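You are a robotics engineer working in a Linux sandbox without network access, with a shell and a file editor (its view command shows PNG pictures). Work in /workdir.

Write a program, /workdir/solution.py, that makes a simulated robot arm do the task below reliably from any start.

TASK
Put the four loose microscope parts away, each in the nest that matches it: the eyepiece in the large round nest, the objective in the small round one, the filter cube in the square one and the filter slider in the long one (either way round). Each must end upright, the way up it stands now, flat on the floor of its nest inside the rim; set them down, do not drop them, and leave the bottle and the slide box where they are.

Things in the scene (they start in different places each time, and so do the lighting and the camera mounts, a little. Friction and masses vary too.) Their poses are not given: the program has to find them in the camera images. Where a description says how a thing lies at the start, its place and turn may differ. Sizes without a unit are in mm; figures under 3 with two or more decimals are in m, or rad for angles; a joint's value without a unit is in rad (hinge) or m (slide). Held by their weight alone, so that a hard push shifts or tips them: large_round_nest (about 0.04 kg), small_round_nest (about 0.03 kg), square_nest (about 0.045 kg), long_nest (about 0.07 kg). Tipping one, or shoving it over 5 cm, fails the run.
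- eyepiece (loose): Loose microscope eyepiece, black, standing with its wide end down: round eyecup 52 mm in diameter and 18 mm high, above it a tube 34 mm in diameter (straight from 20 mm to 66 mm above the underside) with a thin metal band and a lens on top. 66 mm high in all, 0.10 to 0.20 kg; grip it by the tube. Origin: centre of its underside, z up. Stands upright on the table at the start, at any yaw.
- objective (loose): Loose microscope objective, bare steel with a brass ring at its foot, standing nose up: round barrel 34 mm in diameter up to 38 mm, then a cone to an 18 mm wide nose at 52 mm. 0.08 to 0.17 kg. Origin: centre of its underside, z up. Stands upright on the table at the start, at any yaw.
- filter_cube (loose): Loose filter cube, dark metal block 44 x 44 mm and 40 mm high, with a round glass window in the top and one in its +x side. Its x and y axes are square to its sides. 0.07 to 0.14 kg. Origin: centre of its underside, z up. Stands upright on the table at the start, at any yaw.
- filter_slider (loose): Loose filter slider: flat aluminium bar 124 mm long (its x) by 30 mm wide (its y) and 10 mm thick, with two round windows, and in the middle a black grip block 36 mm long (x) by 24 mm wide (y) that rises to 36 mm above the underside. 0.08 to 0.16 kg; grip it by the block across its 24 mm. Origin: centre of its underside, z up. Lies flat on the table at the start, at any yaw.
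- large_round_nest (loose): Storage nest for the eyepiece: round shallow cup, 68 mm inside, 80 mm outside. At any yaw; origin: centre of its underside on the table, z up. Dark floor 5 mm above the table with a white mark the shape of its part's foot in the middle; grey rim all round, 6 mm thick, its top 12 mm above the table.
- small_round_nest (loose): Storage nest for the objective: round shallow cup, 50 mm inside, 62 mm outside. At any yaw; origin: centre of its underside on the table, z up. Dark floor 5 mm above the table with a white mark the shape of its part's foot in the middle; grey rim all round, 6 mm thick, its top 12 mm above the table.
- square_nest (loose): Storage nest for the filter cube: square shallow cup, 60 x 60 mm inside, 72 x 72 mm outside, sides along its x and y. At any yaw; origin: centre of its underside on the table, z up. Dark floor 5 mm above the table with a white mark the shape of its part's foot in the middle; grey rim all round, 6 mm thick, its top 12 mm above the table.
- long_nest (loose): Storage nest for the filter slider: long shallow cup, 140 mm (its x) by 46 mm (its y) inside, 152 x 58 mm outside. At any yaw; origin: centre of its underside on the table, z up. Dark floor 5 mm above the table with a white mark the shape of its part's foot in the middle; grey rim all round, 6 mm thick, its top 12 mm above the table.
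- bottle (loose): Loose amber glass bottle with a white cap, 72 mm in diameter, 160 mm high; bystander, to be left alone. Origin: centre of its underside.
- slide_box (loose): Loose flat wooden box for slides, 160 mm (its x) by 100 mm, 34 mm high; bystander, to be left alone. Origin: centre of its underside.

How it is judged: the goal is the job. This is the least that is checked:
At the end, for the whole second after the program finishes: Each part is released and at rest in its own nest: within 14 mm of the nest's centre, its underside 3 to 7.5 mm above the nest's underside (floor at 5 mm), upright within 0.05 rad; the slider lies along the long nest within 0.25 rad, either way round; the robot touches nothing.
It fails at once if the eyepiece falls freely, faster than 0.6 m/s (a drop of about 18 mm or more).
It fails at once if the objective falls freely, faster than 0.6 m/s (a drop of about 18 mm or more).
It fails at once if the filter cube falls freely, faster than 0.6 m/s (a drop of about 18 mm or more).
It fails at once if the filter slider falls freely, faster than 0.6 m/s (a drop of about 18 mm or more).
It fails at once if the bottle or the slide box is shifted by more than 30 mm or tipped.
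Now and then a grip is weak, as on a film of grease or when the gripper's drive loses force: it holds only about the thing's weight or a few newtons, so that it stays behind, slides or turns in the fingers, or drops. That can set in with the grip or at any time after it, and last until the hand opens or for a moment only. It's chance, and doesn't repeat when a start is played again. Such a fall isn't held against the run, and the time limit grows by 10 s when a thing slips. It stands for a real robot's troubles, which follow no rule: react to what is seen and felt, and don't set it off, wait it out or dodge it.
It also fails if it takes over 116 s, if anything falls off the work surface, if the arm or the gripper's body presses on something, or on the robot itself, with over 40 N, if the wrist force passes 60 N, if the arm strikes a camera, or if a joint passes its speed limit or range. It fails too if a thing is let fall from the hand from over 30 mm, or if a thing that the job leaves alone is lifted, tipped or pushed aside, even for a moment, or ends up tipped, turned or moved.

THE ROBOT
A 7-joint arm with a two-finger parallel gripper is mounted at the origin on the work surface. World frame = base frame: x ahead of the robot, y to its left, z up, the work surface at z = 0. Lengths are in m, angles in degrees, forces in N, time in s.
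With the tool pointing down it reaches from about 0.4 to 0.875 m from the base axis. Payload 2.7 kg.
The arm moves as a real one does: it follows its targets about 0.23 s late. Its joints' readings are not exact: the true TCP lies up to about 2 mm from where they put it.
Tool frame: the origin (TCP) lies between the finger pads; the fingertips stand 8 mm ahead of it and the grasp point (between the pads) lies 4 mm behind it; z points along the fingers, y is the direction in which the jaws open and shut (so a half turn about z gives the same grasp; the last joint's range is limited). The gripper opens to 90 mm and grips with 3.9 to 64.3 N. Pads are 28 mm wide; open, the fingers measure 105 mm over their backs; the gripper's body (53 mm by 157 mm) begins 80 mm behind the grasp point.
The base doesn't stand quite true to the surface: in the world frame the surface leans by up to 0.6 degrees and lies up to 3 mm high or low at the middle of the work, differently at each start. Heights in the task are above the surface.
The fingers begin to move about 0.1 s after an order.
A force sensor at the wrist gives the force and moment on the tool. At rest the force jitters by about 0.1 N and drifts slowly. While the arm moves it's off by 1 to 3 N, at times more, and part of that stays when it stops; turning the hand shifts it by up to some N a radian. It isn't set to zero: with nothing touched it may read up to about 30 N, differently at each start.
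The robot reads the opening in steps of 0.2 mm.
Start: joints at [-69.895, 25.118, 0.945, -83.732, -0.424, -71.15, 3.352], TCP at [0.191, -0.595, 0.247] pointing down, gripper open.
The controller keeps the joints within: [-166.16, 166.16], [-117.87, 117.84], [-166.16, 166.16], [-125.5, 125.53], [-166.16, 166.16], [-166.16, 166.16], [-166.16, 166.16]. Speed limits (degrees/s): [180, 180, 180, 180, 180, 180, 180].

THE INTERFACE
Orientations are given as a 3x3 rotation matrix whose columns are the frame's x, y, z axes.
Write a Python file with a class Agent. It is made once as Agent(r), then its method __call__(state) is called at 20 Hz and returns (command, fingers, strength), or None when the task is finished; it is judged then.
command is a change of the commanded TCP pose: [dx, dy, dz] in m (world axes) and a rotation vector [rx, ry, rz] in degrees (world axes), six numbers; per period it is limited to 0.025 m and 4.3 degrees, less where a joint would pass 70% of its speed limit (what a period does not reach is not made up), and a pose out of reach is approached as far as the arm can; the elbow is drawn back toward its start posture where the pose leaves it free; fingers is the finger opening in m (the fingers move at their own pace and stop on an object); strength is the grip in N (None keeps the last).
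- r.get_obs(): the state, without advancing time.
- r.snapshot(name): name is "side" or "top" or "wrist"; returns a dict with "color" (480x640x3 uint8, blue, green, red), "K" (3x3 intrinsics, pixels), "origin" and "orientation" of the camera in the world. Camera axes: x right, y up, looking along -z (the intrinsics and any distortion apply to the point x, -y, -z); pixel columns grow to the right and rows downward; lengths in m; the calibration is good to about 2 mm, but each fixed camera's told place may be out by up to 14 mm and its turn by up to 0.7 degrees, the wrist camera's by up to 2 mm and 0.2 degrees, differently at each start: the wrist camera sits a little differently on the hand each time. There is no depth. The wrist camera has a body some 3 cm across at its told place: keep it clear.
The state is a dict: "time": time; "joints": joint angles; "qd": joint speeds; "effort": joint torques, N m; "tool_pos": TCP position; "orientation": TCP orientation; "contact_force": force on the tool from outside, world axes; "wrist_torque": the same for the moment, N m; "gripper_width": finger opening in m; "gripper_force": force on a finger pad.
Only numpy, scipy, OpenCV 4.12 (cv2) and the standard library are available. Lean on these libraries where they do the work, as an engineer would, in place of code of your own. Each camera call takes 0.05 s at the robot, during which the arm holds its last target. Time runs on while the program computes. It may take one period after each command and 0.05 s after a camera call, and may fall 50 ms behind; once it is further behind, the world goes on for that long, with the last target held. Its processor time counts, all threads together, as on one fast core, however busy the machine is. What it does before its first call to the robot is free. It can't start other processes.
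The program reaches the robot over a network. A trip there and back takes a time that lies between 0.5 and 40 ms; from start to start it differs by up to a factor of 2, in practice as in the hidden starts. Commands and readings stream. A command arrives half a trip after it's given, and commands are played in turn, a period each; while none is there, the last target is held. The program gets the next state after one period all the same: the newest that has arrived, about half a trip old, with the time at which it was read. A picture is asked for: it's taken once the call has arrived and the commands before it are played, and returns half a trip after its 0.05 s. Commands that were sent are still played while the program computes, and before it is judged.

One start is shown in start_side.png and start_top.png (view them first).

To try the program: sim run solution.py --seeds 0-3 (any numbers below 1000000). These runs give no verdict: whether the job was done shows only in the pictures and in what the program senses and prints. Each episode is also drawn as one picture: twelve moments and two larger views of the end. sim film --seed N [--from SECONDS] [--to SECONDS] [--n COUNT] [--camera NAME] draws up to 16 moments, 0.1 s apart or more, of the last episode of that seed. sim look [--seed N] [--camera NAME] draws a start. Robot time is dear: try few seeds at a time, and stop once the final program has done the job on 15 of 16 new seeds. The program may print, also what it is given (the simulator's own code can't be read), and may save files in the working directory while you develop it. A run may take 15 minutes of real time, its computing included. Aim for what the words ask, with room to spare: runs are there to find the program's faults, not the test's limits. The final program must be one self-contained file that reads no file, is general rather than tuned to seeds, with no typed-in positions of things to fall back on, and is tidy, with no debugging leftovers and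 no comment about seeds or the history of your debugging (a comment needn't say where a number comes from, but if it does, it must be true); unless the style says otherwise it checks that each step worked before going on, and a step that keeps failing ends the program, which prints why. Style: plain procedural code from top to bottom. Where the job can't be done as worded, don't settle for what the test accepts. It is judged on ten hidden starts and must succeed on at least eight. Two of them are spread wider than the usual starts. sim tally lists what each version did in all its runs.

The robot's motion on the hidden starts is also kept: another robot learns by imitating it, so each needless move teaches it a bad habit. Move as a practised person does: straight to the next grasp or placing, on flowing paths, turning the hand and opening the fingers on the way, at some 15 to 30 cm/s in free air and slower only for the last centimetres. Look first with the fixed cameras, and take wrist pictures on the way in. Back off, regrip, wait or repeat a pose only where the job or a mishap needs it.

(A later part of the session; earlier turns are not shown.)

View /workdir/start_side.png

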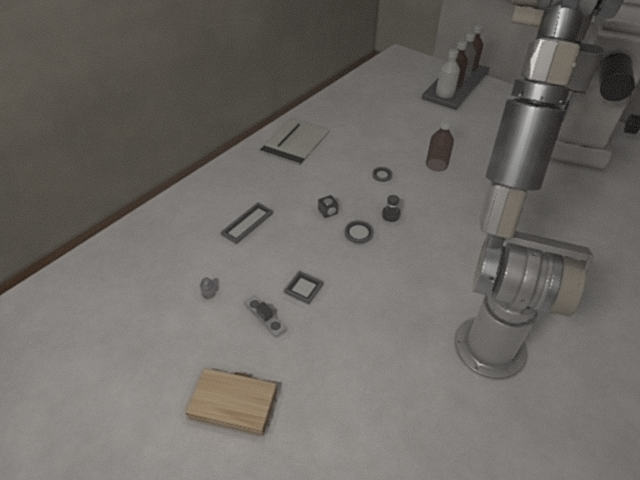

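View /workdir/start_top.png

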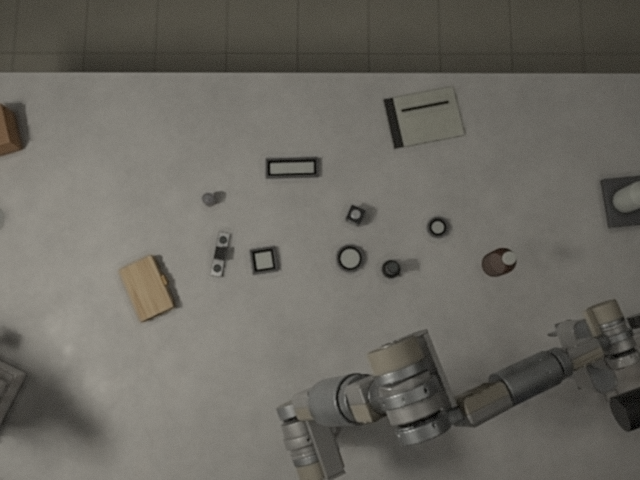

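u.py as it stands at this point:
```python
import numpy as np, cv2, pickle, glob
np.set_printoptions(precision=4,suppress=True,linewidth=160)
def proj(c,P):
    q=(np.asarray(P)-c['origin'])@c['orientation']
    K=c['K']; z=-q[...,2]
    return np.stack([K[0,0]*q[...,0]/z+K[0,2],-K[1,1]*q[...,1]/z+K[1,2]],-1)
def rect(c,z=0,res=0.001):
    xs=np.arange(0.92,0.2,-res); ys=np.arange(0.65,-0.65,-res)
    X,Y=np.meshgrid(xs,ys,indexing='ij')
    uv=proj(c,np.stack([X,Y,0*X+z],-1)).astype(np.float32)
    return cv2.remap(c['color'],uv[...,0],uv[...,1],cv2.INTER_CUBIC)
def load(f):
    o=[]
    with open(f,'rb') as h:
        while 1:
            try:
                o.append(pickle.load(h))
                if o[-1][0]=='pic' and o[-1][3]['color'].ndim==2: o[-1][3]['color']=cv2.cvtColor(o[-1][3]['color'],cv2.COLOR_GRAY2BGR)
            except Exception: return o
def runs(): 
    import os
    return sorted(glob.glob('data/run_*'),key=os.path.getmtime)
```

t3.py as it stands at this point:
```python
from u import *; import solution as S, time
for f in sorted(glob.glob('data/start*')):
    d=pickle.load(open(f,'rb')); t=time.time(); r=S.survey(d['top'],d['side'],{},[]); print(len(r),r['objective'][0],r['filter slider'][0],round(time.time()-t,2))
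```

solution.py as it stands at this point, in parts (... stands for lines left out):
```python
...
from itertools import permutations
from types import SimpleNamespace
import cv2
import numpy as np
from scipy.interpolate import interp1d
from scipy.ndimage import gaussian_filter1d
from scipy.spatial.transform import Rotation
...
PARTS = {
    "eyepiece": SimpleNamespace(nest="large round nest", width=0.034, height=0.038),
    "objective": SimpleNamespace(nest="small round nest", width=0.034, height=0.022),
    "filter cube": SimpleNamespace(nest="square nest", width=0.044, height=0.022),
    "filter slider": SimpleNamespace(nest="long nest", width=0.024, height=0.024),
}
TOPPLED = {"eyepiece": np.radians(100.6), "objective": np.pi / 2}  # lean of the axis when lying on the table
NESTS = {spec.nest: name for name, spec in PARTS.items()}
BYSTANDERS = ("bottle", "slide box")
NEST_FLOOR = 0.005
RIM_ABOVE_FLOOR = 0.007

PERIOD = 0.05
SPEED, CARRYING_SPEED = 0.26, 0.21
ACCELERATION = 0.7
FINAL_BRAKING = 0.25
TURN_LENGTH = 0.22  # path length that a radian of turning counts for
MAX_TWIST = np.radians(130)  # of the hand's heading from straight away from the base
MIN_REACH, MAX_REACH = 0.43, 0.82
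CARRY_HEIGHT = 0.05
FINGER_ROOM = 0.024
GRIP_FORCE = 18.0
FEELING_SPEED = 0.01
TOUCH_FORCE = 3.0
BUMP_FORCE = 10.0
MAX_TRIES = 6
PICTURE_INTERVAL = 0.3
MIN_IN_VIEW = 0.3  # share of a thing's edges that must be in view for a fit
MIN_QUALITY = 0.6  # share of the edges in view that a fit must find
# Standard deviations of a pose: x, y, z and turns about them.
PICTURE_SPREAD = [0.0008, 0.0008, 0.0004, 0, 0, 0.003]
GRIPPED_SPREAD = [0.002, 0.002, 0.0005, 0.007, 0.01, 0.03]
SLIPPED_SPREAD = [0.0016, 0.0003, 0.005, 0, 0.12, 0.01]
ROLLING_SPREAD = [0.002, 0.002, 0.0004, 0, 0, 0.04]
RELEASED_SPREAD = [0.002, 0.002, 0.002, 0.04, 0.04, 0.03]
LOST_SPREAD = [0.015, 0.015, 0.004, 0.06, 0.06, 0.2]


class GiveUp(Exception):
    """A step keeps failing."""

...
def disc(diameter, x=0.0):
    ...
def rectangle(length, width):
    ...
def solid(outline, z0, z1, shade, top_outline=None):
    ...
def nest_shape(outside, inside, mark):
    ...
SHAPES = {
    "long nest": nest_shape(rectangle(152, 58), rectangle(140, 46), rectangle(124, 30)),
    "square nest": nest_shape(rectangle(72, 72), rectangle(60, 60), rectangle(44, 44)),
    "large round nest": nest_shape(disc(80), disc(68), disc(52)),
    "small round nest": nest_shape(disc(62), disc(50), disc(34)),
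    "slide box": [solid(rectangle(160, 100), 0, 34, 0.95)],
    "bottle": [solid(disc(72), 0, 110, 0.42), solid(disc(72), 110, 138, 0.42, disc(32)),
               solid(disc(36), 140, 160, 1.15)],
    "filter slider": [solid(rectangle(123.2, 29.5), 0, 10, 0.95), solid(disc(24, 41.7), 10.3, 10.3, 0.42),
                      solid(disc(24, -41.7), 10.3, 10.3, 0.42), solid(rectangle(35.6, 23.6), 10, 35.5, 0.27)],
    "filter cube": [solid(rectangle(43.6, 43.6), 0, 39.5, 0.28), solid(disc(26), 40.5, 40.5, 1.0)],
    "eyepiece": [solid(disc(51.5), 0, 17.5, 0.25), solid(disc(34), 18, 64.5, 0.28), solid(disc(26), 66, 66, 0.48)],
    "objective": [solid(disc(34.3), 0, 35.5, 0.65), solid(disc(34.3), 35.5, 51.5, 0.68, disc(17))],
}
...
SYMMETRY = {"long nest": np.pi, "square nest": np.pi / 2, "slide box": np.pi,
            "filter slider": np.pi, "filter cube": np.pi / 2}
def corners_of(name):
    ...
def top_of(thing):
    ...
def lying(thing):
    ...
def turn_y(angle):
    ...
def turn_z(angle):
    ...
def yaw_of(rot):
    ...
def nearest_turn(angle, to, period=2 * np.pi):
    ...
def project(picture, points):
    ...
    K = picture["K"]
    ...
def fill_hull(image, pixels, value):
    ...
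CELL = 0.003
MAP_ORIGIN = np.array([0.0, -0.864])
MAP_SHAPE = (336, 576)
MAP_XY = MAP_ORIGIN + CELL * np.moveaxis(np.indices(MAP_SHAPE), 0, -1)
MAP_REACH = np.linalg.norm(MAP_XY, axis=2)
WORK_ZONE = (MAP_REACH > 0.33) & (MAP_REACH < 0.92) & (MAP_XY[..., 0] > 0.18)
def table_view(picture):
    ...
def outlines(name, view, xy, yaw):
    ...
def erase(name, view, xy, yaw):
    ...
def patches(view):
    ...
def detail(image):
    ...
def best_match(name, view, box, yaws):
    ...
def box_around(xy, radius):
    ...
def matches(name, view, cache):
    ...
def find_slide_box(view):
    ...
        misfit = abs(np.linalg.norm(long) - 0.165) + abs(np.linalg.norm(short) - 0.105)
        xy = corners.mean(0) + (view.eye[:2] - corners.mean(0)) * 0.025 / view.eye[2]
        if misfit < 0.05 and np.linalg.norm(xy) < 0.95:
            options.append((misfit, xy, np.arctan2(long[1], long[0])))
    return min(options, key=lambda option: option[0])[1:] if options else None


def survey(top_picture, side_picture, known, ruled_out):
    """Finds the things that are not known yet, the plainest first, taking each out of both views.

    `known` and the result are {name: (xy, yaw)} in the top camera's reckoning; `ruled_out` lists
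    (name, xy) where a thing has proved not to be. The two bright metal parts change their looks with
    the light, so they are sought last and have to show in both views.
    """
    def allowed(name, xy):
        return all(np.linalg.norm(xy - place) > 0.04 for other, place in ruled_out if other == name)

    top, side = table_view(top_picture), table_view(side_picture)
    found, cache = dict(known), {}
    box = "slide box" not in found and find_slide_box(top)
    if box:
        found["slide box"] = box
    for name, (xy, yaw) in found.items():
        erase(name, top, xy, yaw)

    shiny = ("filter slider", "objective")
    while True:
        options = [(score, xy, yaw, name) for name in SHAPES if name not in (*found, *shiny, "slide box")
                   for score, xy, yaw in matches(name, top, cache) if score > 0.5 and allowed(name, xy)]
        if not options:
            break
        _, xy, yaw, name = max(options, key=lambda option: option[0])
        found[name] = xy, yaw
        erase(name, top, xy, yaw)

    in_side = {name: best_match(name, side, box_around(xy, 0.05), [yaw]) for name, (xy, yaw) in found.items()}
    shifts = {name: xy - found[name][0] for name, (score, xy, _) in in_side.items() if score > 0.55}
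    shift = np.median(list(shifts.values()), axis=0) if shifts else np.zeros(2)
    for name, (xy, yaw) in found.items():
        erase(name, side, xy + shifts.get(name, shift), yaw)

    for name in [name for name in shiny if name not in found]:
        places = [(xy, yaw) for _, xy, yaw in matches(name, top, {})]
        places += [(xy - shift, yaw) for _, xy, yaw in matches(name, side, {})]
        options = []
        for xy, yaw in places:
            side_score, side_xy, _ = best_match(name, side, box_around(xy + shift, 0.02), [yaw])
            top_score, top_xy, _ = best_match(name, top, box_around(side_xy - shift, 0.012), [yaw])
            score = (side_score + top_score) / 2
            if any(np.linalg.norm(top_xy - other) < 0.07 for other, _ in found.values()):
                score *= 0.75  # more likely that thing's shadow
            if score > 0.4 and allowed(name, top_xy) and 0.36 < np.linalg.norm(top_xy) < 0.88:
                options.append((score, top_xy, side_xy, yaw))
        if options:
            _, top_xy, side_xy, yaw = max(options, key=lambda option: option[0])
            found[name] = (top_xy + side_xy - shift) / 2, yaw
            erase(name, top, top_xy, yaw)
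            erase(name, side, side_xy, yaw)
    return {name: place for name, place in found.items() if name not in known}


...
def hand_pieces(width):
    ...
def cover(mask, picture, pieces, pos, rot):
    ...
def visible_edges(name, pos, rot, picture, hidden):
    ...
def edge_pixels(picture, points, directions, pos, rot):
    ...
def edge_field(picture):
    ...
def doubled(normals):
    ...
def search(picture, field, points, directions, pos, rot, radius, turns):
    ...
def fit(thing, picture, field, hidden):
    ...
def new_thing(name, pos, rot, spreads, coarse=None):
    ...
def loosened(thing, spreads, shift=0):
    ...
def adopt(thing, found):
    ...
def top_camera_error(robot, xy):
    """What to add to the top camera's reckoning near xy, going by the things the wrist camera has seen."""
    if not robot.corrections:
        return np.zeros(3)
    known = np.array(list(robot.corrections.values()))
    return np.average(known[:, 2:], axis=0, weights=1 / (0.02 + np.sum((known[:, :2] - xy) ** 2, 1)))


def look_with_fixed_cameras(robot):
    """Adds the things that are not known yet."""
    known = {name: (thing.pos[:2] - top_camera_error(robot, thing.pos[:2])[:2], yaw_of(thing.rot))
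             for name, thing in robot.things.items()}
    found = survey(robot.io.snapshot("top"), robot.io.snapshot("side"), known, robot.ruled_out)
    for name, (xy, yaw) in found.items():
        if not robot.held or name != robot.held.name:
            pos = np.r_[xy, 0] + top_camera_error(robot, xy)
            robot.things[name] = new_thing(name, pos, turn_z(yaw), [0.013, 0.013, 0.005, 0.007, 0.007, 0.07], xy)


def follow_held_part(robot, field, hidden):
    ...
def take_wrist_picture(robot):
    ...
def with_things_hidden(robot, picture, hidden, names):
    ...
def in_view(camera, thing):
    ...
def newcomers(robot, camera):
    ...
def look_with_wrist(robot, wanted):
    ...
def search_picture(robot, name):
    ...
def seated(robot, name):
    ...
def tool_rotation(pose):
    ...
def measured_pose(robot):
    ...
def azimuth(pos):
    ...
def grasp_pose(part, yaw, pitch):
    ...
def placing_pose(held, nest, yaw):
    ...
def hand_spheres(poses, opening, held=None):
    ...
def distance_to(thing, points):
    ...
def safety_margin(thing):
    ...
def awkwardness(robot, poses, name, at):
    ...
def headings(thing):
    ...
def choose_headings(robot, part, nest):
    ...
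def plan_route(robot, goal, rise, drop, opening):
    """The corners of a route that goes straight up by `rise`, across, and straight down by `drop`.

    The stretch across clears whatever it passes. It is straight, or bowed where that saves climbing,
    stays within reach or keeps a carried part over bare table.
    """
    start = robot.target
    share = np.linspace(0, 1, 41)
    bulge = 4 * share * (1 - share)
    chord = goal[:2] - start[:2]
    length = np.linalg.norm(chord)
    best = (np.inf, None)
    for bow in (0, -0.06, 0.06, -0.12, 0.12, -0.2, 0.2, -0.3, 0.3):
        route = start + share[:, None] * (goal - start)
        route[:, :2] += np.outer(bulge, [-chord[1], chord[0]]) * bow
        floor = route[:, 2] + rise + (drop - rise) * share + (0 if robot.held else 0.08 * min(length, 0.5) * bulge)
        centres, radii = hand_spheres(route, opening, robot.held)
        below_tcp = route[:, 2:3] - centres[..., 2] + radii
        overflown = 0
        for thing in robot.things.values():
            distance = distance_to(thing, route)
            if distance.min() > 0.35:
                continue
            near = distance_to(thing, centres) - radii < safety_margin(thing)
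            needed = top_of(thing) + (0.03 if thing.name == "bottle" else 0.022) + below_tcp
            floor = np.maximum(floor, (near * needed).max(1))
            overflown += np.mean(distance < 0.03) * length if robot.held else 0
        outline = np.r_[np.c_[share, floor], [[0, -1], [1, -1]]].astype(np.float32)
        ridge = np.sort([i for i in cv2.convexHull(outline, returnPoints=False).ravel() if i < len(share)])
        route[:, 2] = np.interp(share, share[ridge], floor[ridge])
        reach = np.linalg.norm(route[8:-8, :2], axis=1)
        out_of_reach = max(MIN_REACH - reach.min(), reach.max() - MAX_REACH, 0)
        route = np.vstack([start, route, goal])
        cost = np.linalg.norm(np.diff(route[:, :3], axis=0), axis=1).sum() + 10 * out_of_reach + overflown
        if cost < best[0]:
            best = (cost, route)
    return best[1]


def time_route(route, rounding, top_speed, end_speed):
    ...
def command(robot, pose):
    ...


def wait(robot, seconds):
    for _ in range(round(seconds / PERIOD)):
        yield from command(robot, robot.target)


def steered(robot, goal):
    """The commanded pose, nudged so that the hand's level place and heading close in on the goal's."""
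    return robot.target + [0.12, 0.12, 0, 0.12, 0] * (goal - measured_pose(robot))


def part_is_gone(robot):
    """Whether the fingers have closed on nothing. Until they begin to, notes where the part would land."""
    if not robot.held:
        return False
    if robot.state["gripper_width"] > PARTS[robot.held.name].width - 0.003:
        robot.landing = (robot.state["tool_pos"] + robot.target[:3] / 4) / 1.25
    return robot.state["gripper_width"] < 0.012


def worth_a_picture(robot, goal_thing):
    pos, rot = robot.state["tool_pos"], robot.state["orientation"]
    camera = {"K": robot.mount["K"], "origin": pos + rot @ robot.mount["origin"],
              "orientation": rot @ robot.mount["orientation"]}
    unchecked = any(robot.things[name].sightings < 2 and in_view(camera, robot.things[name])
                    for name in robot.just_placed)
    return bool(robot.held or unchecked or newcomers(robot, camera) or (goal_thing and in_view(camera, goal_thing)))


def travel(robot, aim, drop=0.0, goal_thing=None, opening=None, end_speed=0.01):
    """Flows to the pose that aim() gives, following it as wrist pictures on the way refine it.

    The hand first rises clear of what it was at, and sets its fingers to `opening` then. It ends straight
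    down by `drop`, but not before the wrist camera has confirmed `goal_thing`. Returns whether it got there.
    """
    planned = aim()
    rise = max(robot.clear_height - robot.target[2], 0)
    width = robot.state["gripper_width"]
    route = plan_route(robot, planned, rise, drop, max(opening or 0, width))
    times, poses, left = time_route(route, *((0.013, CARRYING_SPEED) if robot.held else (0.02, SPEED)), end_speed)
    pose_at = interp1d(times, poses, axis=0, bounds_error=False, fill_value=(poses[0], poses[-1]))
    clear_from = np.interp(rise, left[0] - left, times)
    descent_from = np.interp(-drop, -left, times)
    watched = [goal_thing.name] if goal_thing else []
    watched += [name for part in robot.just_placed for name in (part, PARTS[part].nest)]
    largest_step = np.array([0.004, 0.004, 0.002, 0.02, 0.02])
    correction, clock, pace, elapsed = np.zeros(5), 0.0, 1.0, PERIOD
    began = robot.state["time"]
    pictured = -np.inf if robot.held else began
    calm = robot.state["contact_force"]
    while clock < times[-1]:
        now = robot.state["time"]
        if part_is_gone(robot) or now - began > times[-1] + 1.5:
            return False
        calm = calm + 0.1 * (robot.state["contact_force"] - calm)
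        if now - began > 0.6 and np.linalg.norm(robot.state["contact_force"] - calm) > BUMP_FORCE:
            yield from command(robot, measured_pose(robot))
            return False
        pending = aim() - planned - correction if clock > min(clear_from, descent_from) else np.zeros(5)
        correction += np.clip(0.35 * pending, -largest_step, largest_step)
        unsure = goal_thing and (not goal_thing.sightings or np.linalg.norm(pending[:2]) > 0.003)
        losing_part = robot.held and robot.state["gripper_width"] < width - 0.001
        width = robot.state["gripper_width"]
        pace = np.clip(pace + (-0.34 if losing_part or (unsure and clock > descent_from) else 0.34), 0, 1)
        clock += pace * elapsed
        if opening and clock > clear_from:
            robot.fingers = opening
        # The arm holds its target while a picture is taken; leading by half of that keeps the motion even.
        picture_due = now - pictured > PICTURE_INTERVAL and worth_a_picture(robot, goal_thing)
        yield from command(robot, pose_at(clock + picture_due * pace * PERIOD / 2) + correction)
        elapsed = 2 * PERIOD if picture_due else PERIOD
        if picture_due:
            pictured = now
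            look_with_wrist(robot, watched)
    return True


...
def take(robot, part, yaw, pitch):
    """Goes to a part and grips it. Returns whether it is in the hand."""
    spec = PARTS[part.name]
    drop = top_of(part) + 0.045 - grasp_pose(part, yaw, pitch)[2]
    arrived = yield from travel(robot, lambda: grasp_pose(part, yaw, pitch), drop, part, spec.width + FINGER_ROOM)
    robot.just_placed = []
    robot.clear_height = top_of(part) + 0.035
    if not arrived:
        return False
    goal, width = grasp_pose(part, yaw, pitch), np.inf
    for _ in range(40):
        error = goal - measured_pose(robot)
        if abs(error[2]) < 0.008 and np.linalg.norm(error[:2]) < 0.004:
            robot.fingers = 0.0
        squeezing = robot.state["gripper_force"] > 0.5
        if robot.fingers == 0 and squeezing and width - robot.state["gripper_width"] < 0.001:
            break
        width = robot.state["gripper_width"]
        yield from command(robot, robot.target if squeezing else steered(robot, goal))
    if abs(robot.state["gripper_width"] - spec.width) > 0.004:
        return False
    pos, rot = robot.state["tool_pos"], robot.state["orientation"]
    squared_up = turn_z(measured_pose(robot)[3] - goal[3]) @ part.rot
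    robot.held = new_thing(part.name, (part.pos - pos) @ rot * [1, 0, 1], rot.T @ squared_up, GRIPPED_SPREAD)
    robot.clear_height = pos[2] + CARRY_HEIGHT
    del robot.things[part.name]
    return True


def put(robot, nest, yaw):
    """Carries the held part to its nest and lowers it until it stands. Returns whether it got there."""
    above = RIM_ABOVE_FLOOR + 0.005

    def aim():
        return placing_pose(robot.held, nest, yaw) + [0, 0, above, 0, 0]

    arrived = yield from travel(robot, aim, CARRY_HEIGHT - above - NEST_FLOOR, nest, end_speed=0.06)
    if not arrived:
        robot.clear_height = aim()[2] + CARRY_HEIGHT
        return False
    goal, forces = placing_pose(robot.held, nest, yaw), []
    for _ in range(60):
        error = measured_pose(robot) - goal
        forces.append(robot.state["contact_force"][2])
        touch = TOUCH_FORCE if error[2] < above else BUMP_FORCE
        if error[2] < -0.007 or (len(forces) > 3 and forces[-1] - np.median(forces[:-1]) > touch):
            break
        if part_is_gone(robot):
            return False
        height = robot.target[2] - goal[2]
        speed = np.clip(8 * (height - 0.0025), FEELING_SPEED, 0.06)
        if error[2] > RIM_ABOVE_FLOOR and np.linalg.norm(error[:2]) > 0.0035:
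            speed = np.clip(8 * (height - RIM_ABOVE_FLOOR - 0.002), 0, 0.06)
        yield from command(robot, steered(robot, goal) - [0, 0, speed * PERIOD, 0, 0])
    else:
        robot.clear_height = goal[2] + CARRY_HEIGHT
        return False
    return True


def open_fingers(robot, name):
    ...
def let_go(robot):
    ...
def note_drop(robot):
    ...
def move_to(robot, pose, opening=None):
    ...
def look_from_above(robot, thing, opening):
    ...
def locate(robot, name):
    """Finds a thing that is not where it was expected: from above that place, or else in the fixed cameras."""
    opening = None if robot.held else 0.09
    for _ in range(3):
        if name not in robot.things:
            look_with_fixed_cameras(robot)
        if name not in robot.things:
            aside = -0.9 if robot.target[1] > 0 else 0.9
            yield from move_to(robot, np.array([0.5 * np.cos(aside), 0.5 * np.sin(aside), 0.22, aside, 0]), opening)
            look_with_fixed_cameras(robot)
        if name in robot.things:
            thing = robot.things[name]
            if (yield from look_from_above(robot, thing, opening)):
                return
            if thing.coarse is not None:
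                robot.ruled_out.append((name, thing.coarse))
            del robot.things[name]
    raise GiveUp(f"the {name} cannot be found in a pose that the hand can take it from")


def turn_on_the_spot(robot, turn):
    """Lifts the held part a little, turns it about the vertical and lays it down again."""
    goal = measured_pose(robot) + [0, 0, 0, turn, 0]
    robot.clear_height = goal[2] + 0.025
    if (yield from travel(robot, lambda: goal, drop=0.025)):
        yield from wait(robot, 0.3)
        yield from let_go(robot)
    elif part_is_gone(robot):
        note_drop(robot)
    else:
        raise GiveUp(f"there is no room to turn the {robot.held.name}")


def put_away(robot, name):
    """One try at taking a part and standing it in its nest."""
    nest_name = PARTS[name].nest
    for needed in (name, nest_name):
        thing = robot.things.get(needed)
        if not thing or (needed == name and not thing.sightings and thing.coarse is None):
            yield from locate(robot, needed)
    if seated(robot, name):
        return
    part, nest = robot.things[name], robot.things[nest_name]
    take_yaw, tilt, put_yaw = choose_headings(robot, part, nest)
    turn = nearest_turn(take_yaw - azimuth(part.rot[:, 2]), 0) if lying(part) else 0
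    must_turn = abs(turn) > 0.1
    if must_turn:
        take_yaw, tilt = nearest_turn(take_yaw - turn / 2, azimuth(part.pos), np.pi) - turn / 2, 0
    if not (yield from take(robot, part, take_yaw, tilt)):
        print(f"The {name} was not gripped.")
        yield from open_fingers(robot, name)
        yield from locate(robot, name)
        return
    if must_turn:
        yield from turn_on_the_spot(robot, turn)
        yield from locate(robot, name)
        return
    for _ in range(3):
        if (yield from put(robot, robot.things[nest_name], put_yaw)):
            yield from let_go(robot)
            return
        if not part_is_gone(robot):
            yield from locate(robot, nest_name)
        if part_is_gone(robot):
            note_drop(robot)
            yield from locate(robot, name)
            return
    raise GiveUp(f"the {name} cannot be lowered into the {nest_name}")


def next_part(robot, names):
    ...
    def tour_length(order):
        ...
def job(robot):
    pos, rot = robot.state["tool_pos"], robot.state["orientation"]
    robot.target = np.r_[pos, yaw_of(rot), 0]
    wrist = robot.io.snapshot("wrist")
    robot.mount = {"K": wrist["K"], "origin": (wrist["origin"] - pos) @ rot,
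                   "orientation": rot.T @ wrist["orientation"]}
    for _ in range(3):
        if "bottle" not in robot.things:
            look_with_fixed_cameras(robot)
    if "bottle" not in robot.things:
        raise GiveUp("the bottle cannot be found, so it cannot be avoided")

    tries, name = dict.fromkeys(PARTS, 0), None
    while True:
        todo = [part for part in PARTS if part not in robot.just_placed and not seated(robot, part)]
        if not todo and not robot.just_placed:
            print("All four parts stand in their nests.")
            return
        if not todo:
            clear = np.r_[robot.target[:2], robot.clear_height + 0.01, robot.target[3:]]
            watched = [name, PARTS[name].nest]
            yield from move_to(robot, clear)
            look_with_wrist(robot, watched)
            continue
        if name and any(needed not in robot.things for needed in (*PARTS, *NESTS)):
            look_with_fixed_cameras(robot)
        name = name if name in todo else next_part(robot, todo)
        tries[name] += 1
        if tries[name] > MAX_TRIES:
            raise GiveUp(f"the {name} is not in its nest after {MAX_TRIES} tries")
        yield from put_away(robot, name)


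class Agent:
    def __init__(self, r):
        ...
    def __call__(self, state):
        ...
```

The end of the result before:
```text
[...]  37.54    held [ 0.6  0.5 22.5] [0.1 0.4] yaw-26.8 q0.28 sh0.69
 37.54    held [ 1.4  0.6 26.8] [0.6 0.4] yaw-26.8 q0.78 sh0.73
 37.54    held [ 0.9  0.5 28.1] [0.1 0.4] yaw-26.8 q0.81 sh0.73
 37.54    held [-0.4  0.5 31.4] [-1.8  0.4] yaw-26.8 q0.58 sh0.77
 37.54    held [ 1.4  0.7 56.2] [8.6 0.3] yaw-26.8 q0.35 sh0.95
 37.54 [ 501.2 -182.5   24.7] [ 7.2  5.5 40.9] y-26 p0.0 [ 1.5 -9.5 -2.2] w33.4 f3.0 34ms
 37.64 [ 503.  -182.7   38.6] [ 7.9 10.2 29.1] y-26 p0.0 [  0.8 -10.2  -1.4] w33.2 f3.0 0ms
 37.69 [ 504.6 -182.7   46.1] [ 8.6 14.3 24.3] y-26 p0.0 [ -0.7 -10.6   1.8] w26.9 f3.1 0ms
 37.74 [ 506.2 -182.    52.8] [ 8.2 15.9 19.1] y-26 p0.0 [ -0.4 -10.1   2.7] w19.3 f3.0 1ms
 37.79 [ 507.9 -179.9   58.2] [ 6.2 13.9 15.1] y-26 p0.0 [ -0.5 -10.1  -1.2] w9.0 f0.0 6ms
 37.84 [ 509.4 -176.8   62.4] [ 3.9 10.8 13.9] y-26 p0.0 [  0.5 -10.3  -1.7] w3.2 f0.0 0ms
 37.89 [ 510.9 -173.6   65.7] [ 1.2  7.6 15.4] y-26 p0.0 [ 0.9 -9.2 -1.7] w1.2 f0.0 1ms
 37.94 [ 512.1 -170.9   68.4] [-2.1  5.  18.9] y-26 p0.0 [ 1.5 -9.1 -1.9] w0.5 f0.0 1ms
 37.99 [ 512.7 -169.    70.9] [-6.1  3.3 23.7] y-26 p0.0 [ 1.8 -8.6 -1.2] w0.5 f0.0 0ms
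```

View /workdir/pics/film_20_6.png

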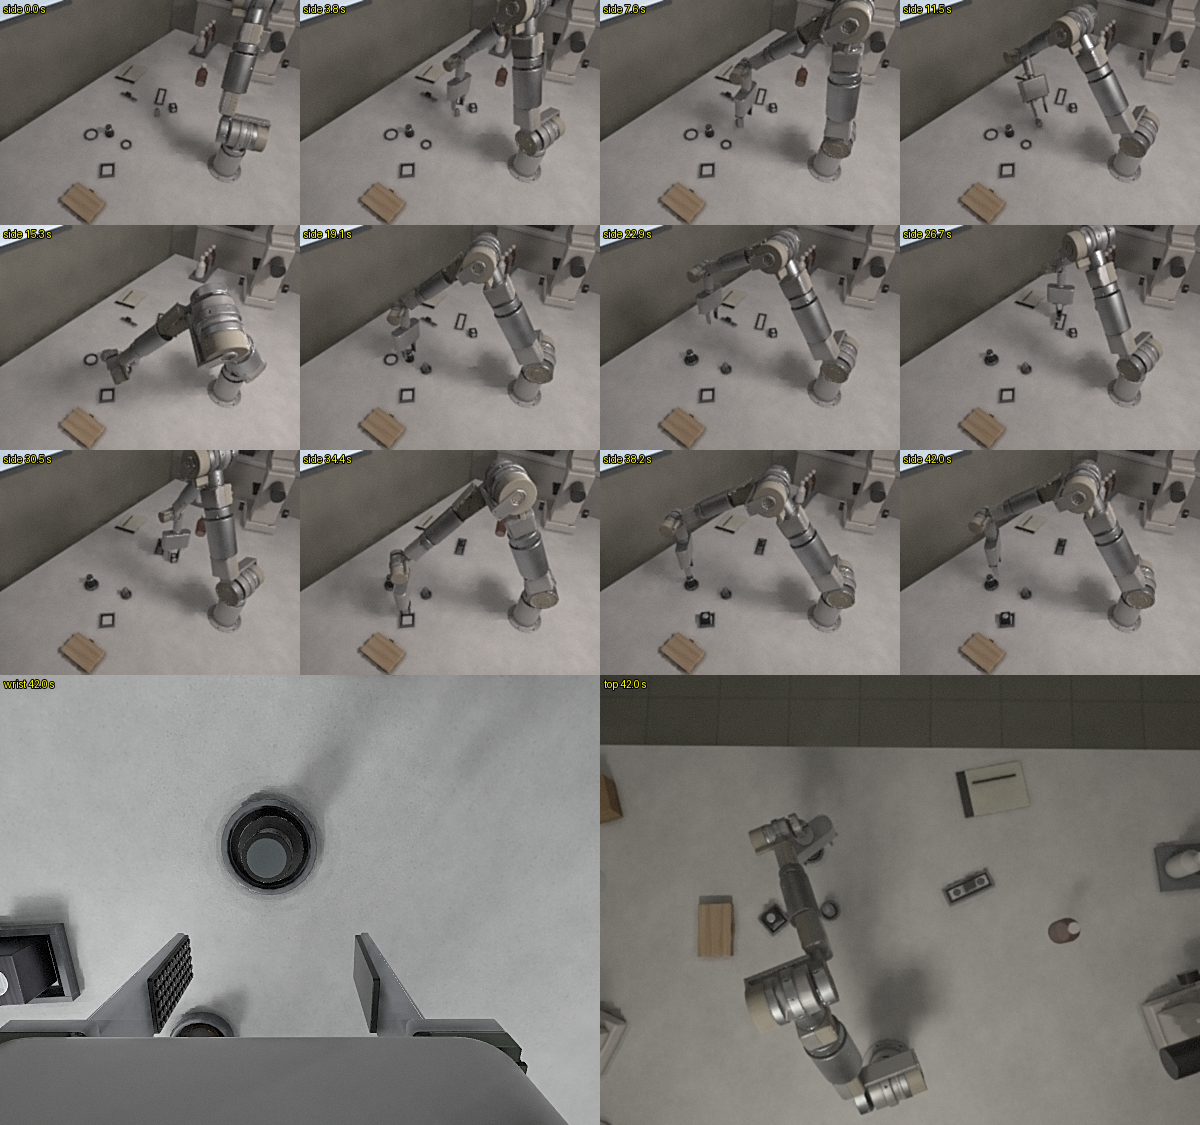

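```bash
cd /workdir; python3 - <<'E'
exec(open('ed.py').read())
B("def steered","def part_is_gone",'''def steered(robot, goal, trim):
    """The goal, overdrawn so that the hand's level place and heading close in on it. Adds to `trim`."""
    error = (goal - measured_pose(robot)) * [1, 1, 0, 1, 0]
    trim += 0.04 * error
    return goal + trim + 0.6 * error


''')
R("goal, width = grasp_pose(part, yaw, pitch), np.inf","goal, width, trim = grasp_pose(part, yaw, pitch), np.inf, np.zeros(5)")
R("else steered(robot, goal))","else steered(robot, goal, trim))")
R("goal, forces = placing_pose(robot.held, nest, yaw), []","goal, forces, trim = placing_pose(robot.held, nest, yaw), [], np.zeros(5)")
R("steered(robot, goal) - [0, 0, speed * PERIOD, 0, 0]","steered(robot, goal, trim) + [0, 0, height - speed * PERIOD, 0, 0]")
R("    robot.clear_height = pos[2] + CARRY_HEIGHT\n","    robot.clear_height, robot.landing = pos[2] + CARRY_HEIGHT, pos\n")
R('''            yield from let_go(robot)
            return
''','''            yield from let_go(robot)
            robot.things[name].pos[2] = robot.things[nest_name].pos[2] + NEST_FLOOR
            return
''')
R("RELEASED_SPREAD = [0.002, 0.002, 0.002,","RELEASED_SPREAD = [0.0025, 0.0025, 0.002,")
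R('''    watched = [goal_thing.name] if goal_thing else []
    watched += [name for part in robot.just_placed for name in (part, PARTS[part].nest)]
''','')
R("            look_with_wrist(robot, watched)\n    return True","            look_with_wrist(robot, ([goal_thing.name] if goal_thing else []) + unchecked(robot))\n    return True")
B("def worth_a_picture","def travel",'''def unchecked(robot):
    """The part just placed and its nest, until the part has been seen there twice."""
    return [name for part in robot.just_placed if robot.things[part].sightings < 2 for name in (part, PARTS[part].nest)]


def worth_a_picture(robot, goal_thing):
    pos, rot = robot.state["tool_pos"], robot.state["orientation"]
    camera = {"K": robot.mount["K"], "origin": pos + rot @ robot.mount["origin"],
              "orientation": rot @ robot.mount["orientation"]}
    wanted = [robot.things[name] for name in unchecked(robot)] + ([goal_thing] if goal_thing else [])
    return bool(robot.held or newcomers(robot, camera) or any(in_view(camera, thing) for thing in wanted))


''')
R('''            clear = np.r_[robot.target[:2], robot.clear_height + 0.01, robot.target[3:]]
            watched = [name, PARTS[name].nest]
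            yield from move_to(robot, clear)
            look_with_wrist(robot, watched)
''','''            yield from move_to(robot, np.r_[robot.target[:2], robot.clear_height + 0.01, robot.target[3:]])
            look_with_wrist(robot, [name, PARTS[name].nest])
''')
R("MIN_REACH, MAX_REACH = 0.43, 0.82","MIN_REACH = 0.425")
R('''        reach = np.linalg.norm(route[8:-8, :2], axis=1)
        out_of_reach = max(MIN_REACH - reach.min(), reach.max() - MAX_REACH, 0)
''','''        reach = np.linalg.norm(route[:, :2], axis=1)
        out_of_reach = min(MIN_REACH, *reach[[0, -1]]) - reach.min() + reach.max() - max(MAX_REACH, *reach[[0, -1]])
''')
R("MIN_REACH = 0.425","MIN_REACH, MAX_REACH = 0.425, 0.82")
R('''        out_of_reach = min(MIN_REACH, *reach[[0, -1]]) - reach.min() + reach.max() - max(MAX_REACH, *reach[[0, -1]])
''','''        out_of_reach = max(min(MIN_REACH, *reach[[0, -1]]) - reach.min(),
                           reach.max() - max(MAX_REACH, *reach[[0, -1]]), 0)
''')
R("def survey(top_picture, side_picture, known, ruled_out):","def survey(top_picture, side_picture, known, ruled_out, leniency):")
R("""    (name, xy) where a thing has proved not to be. The two bright metal parts change their looks with
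    the light, so they are sought last and have to show in both views.""","""    (name, xy) where a thing has proved not to be; `leniency` lowers the score that a match needs. The two
    bright metal parts change their looks with the light, so they are sought last, in both views together.""")
R("if score > 0.5 and allowed(name, xy)]","if score > 0.5 - leniency and allowed(name, xy)]")
R("if score > 0.4 and allowed","if score > 0.4 - leniency and allowed")
R("def look_with_fixed_cameras(robot):","def look_with_fixed_cameras(robot, leniency=0.0):")
R("known, robot.ruled_out)","known, robot.ruled_out, leniency)")
R('''0.22, aside, 0]), opening)
            look_with_fixed_cameras(robot)''','''0.22, aside, 0]), opening)
            look_with_fixed_cameras(robot, leniency=0.15)''')
R('''    for _ in range(3):
        if "bottle" not in robot.things:
            look_with_fixed_cameras(robot)
''','''    for leniency in (0.0, 0.15):
        if "bottle" not in robot.things:
            look_with_fixed_cameras(robot, leniency)
''')
W()
E
mkdir -p looks; for s in $(seq 100 129); do f=$(sim look --seed $s --camera top | awk '{print $2}'); mv $f looks/top_$s.png; done
cat > t6.py <<'E'
from u import *; import solution as S
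d=pickle.load(open(sorted(glob.glob('data/start*'))[1],'rb')); ims=[]
for f in sorted(glob.glob('looks/top*')):
    p=dict(d['top'],color=cv2.imread(f)); v=S.table_view(p); found={}; cache={}; out=[]
    b=S.find_slide_box(v)
    if b: S.erase('slide box',v,*b); found['slide box']=b
    while 1:
        o=[(sc,xy,y,n) for n in S.SHAPES if n not in (*found,'objective','filter slider','slide box') for sc,xy,y in S.matches(n,v,cache) if sc>.35]
        if not o: break
        sc,xy,y,n=max(o,key=lambda x:x[0]); found[n]=xy,y; S.erase(n,v,xy,y); out.append(f'{n[:7]} {sc:.2f}')
    print(f[-7:-4],bool(b),out,found['bottle'][0].round(2))
    im=p['color'].copy()
    for n,(xy,y) in found.items(): cv2.putText(im,n[:2] if 'fil' not in n else 'cu',tuple(S.project(p,np.r_[xy,0]).astype(int)+[8,-8]),0,.45,(0,0,255),1)
    ims.append(im[110:370,90:570])
cv2.imwrite('m.png',np.vstack([np.hstack(ims[i:i+4]) for i in range(0,28,4)]))
E
python3 t6.py
```

View /workdir/m.png

```text
100 True ['small r 0.95', 'large r 0.94', 'square  0.91', 'long ne 0.90', 'filter  0.87', 'eyepiec 0.86', 'bottle 0.73'] [ 0.37 -0.45]
101 True ['large r 0.97', 'small r 0.96', 'square  0.96', 'long ne 0.93', 'eyepiec 0.91', 'filter  0.84', 'bottle 0.74'] [ 0.42 -0.54]
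102 True ['large r 0.94', 'small r 0.93', 'long ne 0.92', 'square  0.92', 'eyepiec 0.87', 'filter  0.85', 'bottle 0.68'] [ 0.41 -0.48]
103 True ['small r 0.93', 'large r 0.93', 'square  0.92', 'long ne 0.92', 'filter  0.90', 'eyepiec 0.86', 'bottle 0.71'] [ 0.34 -0.46]
104 True ['large r 0.96', 'small r 0.95', 'long ne 0.93', 'eyepiec 0.90', 'square  0.89', 'filter  0.85', 'bottle 0.67'] [ 0.42 -0.55]
105 True ['long ne 0.96', 'large r 0.95', 'small r 0.95', 'square  0.93', 'eyepiec 0.87', 'filter  0.83', 'bottle 0.74'] [ 0.39 -0.54]
106 True ['large r 0.94', 'square  0.93', 'small r 0.92', 'eyepiec 0.88', 'long ne 0.87', 'filter  0.81', 'bottle 0.75'] [ 0.44 -0.54]
107 True ['square  0.92', 'large r 0.92', 'small r 0.92', 'long ne 0.91', 'eyepiec 0.87', 'filter  0.83', 'bottle 0.74'] [ 0.45 -0.48]
108 True ['large r 0.94', 'small r 0.93', 'square  0.93', 'long ne 0.93', 'filter  0.87', 'eyepiec 0.85', 'bottle 0.75'] [ 0.38 -0.48]
109 True ['small r 0.96', 'large r 0.96', 'square  0.89', 'eyepiec 0.89', 'long ne 0.88', 'filter  0.88', 'bottle 0.75'] [ 0.32 -0.46]
110 True ['small r 0.96', 'large r 0.95', 'long ne 0.94', 'square  0.90', 'filter  0.86', 'eyepiec 0.85', 'bottle 0.73'] [ 0.37 -0.49]
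111 True ['large r 0.96', 'square  0.93', 'long ne 0.92', 'filter  0.92', 'small r 0.92', 'eyepiec 0.89', 'bottle 0.70'] [ 0.34 -0.54]
112 True ['small r 0.93', 'long ne 0.93', 'large r 0.92', 'square  0.89', 'eyepiec 0.87', 'filter  0.87', 'bottle 0.73'] [ 0.34 -0.45]
113 True ['small r 0.95', 'long ne 0.94', 'square  0.92', 'large r 0.91', 'filter  0.84', 'eyepiec 0.83', 'bottle 0.72'] [ 0.4  -0.49]
114 True ['long ne 0.93', 'large r 0.92', 'small r 0.91', 'square  0.85', 'filter  0.85', 'eyepiec 0.83', 'bottle 0.73'] [ 0.38 -0.47]
115 True ['large r 0.95', 'small r 0.95', 'long ne 0.91', 'square  0.90', 'eyepiec 0.85', 'filter  0.81', 'bottle 0.76'] [ 0.36 -0.5 ]
116 True ['small r 0.97', 'large r 0.94', 'square  0.93', 'long ne 0.92', 'filter  0.86', 'eyepiec 0.75', 'bottle 0.74'] [ 0.37 -0.53]
117 True ['large r 0.92', 'small r 0.90', 'filter  0.88', 'square  0.88', 'long ne 0.87', 'eyepiec 0.85', 'bottle 0.69'] [ 0.38 -0.53]
118 True ['long ne 0.96', 'large r 0.93', 'small r 0.92', 'eyepiec 0.87', 'square  0.84', 'filter  0.77', 'bottle 0.75'] [ 0.41 -0.53]
119 True ['small r 0.95', 'large r 0.95', 'square  0.94', 'filter  0.91', 'long ne 0.90', 'eyepiec 0.88', 'bottle 0.78'] [ 0.38 -0.5 ]
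120 True ['large r 0.97', 'small r 0.93', 'square  0.92', 'eyepiec 0.91', 'long ne 0.88', 'filter  0.86', 'bottle 0.74'] [ 0.37 -0.51]
121 True ['small r 0.91', 'large r 0.89', 'square  0.89', 'long ne 0.89', 'eyepiec 0.88', 'filter  0.85', 'bottle 0.71'] [ 0.43 -0.52]
122 True ['large r 0.95', 'small r 0.95', 'square  0.90', 'long ne 0.90', 'eyepiec 0.84', 'filter  0.80', 'bottle 0.74'] [ 0.37 -0.53]
123 True ['large r 0.93', 'long ne 0.91', 'square  0.91', 'small r 0.91', 'eyepiec 0.87', 'filter  0.86', 'bottle 0.74'] [ 0.42 -0.52]
124 True ['small r 0.96', 'large r 0.96', 'square  0.95', 'long ne 0.91', 'eyepiec 0.86', 'bottle 0.69', 'filter  0.69'] [ 0.4  -0.52]
125 True ['square  0.95', 'long ne 0.94', 'large r 0.94', 'small r 0.93', 'eyepiec 0.85', 'filter  0.80', 'bottle 0.76'] [ 0.35 -0.51]
126 True ['large r 0.95', 'small r 0.92', 'square  0.90', 'long ne 0.90', 'eyepiec 0.87', 'filter  0.80', 'bottle 0.68'] [ 0.4  -0.49]
127 True ['large r 0.93', 'small r 0.93', 'square  0.93', 'long ne 0.92', 'eyepiec 0.85', 'filter  0.83', 'bottle 0.72'] [ 0.4  -0.46]
128 True ['large r 0.96', 'small r 0.95', 'square  0.94', 'long ne 0.90', 'eyepiec 0.87', 'filter  0.83', 'bottle 0.71'] [ 0.42 -0.5 ]
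129 True ['small r 0.96', 'large r 0.95', 'square  0.93', 'long ne 0.90', 'eyepiec 0.88', 'filter  0.85', 'bottle 0.69'] [ 0.37 -0.48]
```

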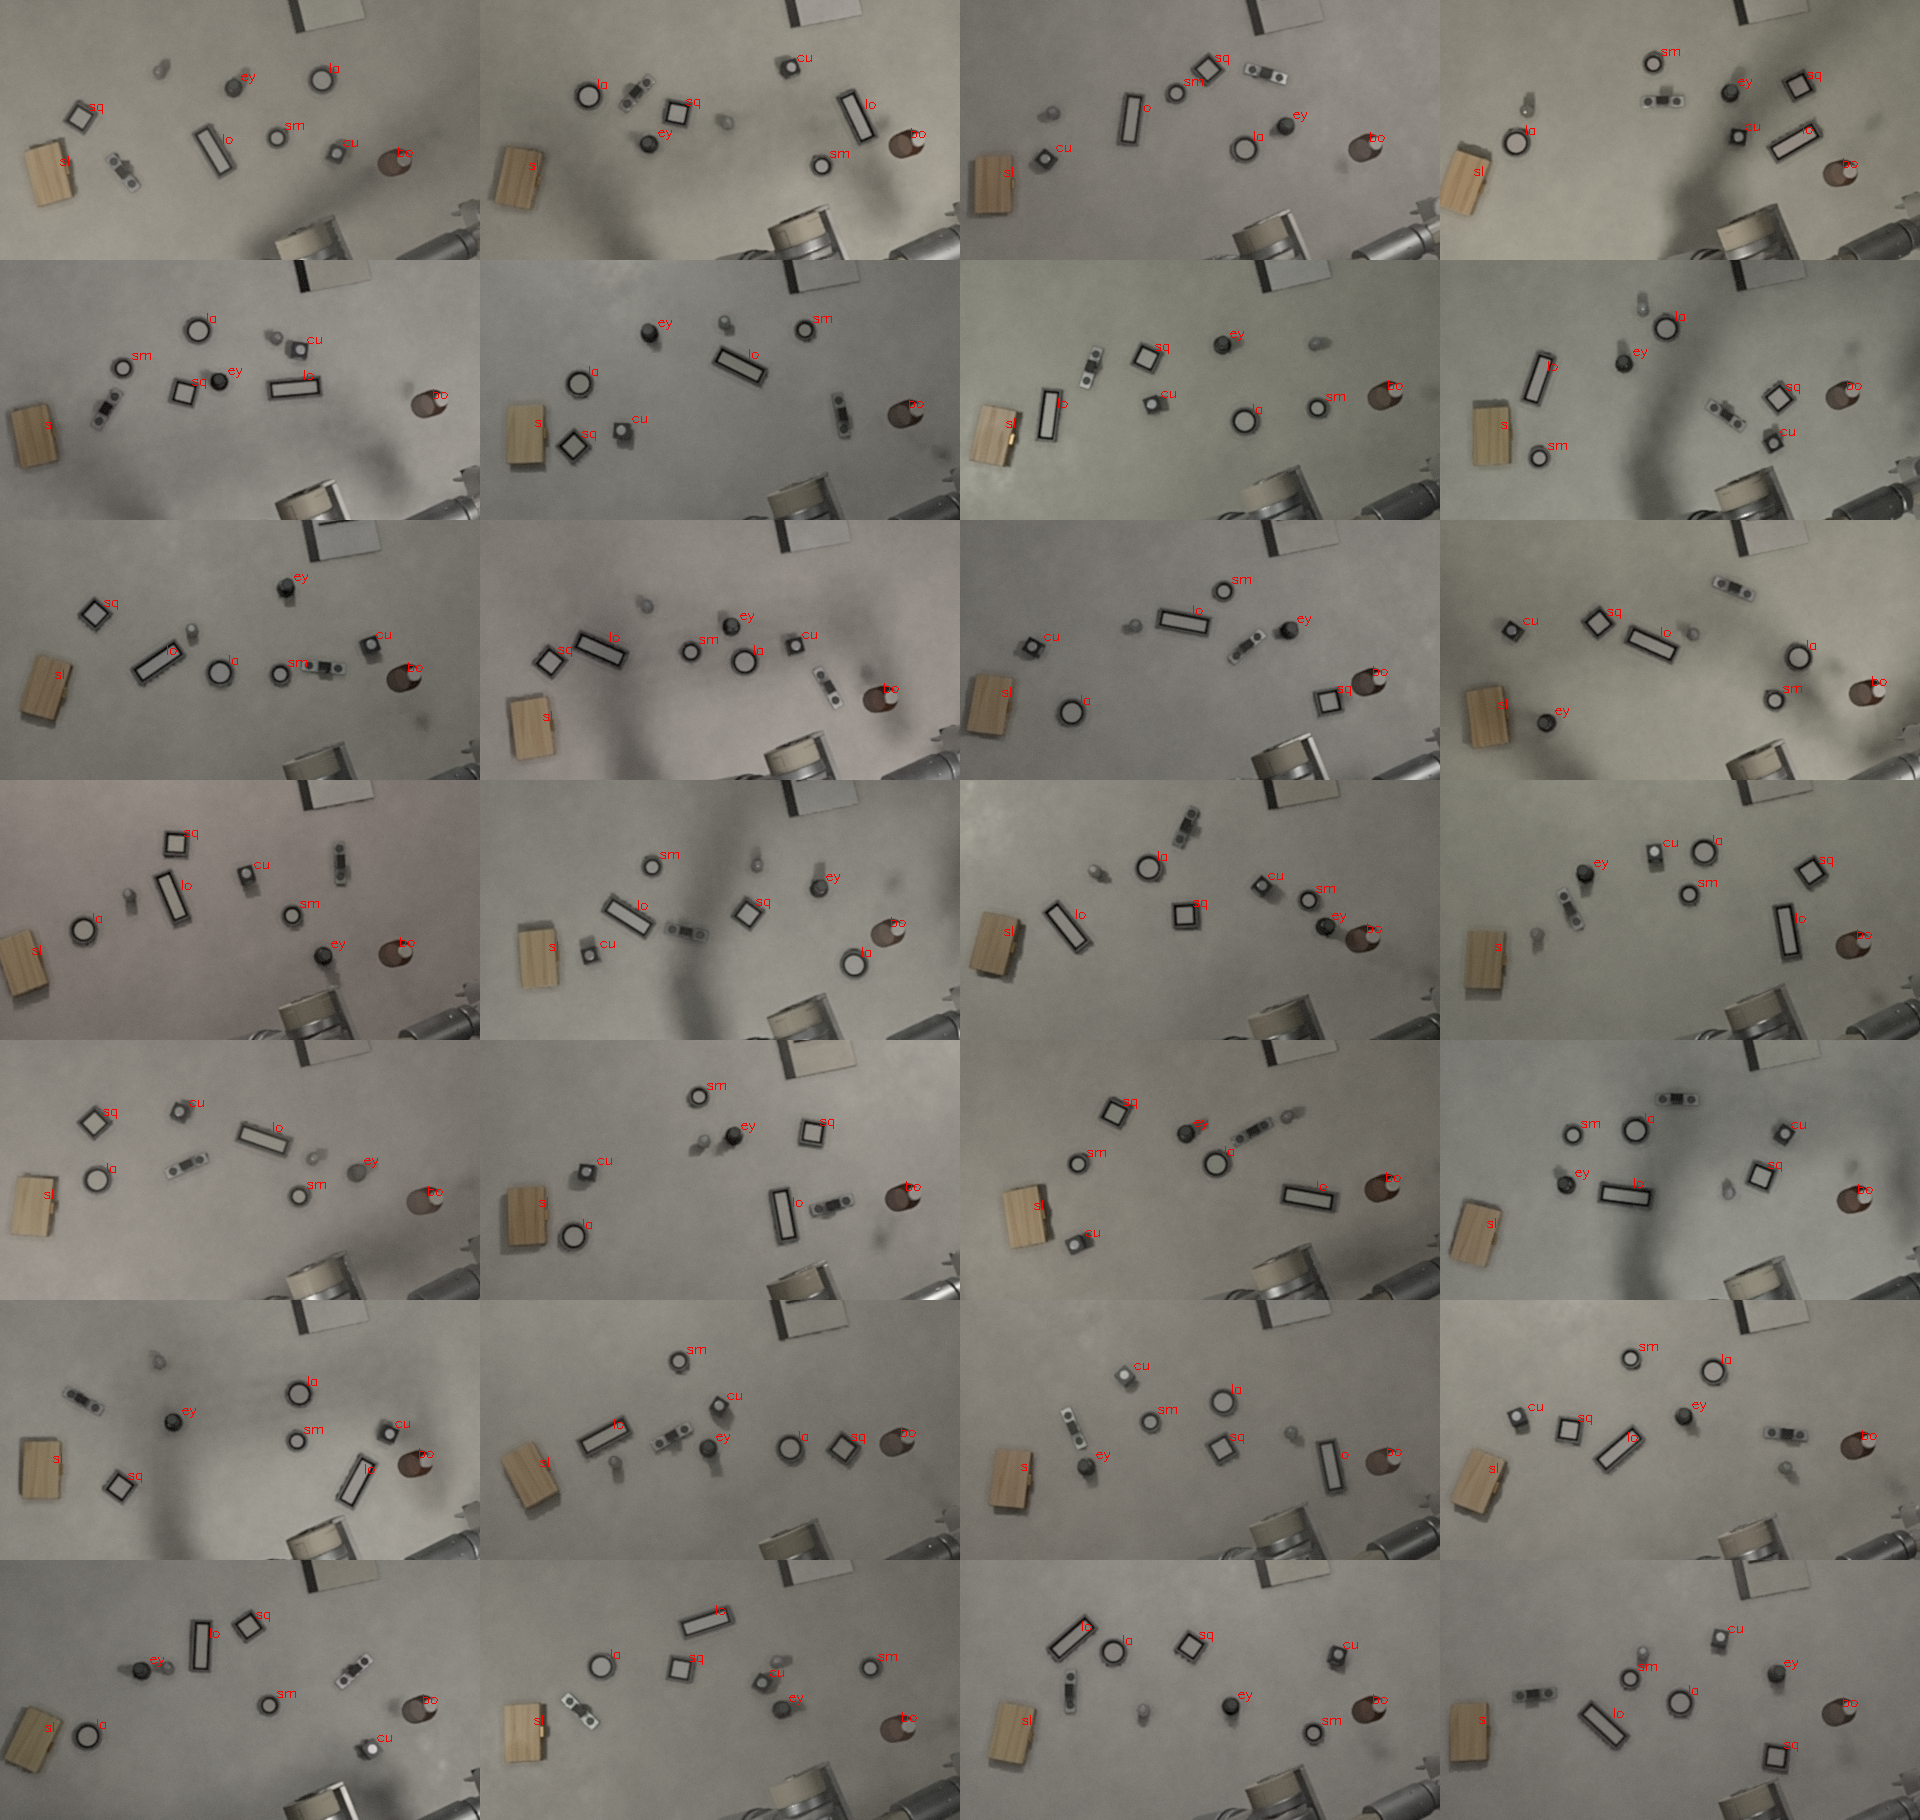

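```bash
cd /workdir; sed -i 's/np.linalg.norm(top_xy - other) < 0.07 /np.linalg.norm(top_xy - other) < 0.063 /' solution.py; cat solution.py devtail.py > dev.py; sim run dev.py --seeds 104,114,122,124
```

```text
seed 104: ran (34.71 s, 0.56 s of it while the program computed)
  peaks (forces smoothed over 0.04 s; joint_speed as a share of its limit): {'wrist_N': 22.14, 'joint_speed': 0.37}
  printed:
    data/run_223484401_20173.pkl
    9.0 put objective err [ 1.3  0.7  2.8 -0.1 -4.6] heldz 22.6 minF 18.0
    The filter slider slipped out of the fingers.
    12.5 locate filter slider
    20.3 put filter slider err [ 0.1 -0.2 -2.8  0.3  0. ] heldz 25.1 minF 0.0
    27.1 put filter cube err [-1.2 -0.3 -0.8  0.2  2. ] heldz 23.3 minF 18.0
    32.0 put eyepiece err [-0.7  0.3  0.3  1.1 -0.3] heldz 39.0 minF 18.0
    All four parts stand in their nests.
       eyepiece [-1.6  0.3  5.6] 0.022 3
       objective [0.8 0.6 7.1] 0.012 2
       filter cube [-0.8 -0.9  4.7] 0.018 2
       filter slider [ 0.2 -1.2  3.8] 0.005 2
seed 114: ran (35.27 s, 0.58 s of it while the program computed)
  peaks (forces smoothed over 0.04 s; joint_speed as a share of its limit): {'wrist_N': 24.29, 'joint_speed': 0.36}
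  printed:
    data/run_223484428_20177.pkl
    9.3 put eyepiece err [ 1.2  0.2  2.7  0.3 -2.9] heldz 38.5 minF 18.0
    18.2 put filter slider err [ 1.   0.7 -5.4  0.2 -1.9] heldz 23.7 minF 18.0
    26.4 put objective err [ 0.  -0.4  0.3 -0.4 -0.7] heldz 23.3 minF 18.0
    32.6 put filter cube err [-1.2 -0.4 -0.7 -0.4  2.3] heldz 23.1 minF 18.0
    All four parts stand in their nests.
       eyepiece [0.8 0.2 6.5] 0.007 2
       objective [-0.5 -0.2  5.3] 0.011 2
       filter cube [-1.3 -0.3  4.1] 0.012 3
       filter slider [ 5.  -5.6  4.5] 0.012 2
seed 122: ran (34.76 s, 0.51 s of it while the program computed)
  peaks (forces smoothed over 0.04 s; joint_speed as a share of its limit): {'wrist_N': 21.21, 'joint_speed': 0.21}
  printed:
    data/run_223484443_20176.pkl
    7.4 put objective err [-0.5 -0.1  3.5  0.9 -1.8] heldz 23.2 minF 18.0
    14.3 put eyepiece err [ 0.  -0.3 -0.6  0.1 -0.2] heldz 38.6 minF 18.0
    21.3 put filter cube err [-0.1 -0.7 -1.8 -1.  -0.1] heldz 23.2 minF 18.0
    31.8 put filter slider err [ 0.  -0.2 -6.1  0.2 -0.1] heldz 25.1 minF 18.0
    All four parts stand in their nests.
       eyepiece [ 0.1 -0.4  5.8] 0.014 2
       objective [-1.5  1.3  4.6] 0.004 2
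       filter cube [ 0.4 -0.8  4.2] 0.009 2
       filter slider [ 1.5 -0.6  5.6] 0.021 3
seed 124: ran (29.5 s, 0.58 s of it while the program computed)
  peaks (forces smoothed over 0.04 s; joint_speed as a share of its limit): {'wrist_N': 23.24, 'joint_speed': 0.17}
  printed:
    data/run_223484407_20179.pkl
    7.7 put filter cube err [-1.1  0.1 -0.8  0.  -0. ] heldz 23.3 minF 18.0
    14.1 put objective err [ 0.4 -0.1 -0.   0.2 -0.8] heldz 22.8 minF 18.0
    21.4 put filter slider err [-2.2 -0.6 -4.3 -0.2  4. ] heldz 25.9 minF 18.0
    26.8 put eyepiece err [ 1.9 -1.6  8.1  5.3  1.2] heldz 38.9 minF 10.2
    All four parts stand in their nests.
       eyepiece [ 1.5 -1.8  5.3] 0.015 3
       objective [ 0.2 -0.1  6. ] 0.017 2
       filter cube [-1.  -0.3  4.8] 0.024 2
       filter slider [-0.1 -0.1  4.2] 0.014 2
seed 104 drawn, picture: /workdir/pics/film_24_104.png
seed 114 drawn, picture: /workdir/pics/film_24_114.png
seed 122 drawn, picture: /workdir/pics/film_24_122.png
seed 124 drawn, picture: /workdir/pics/film_24_124.png
4 run
```

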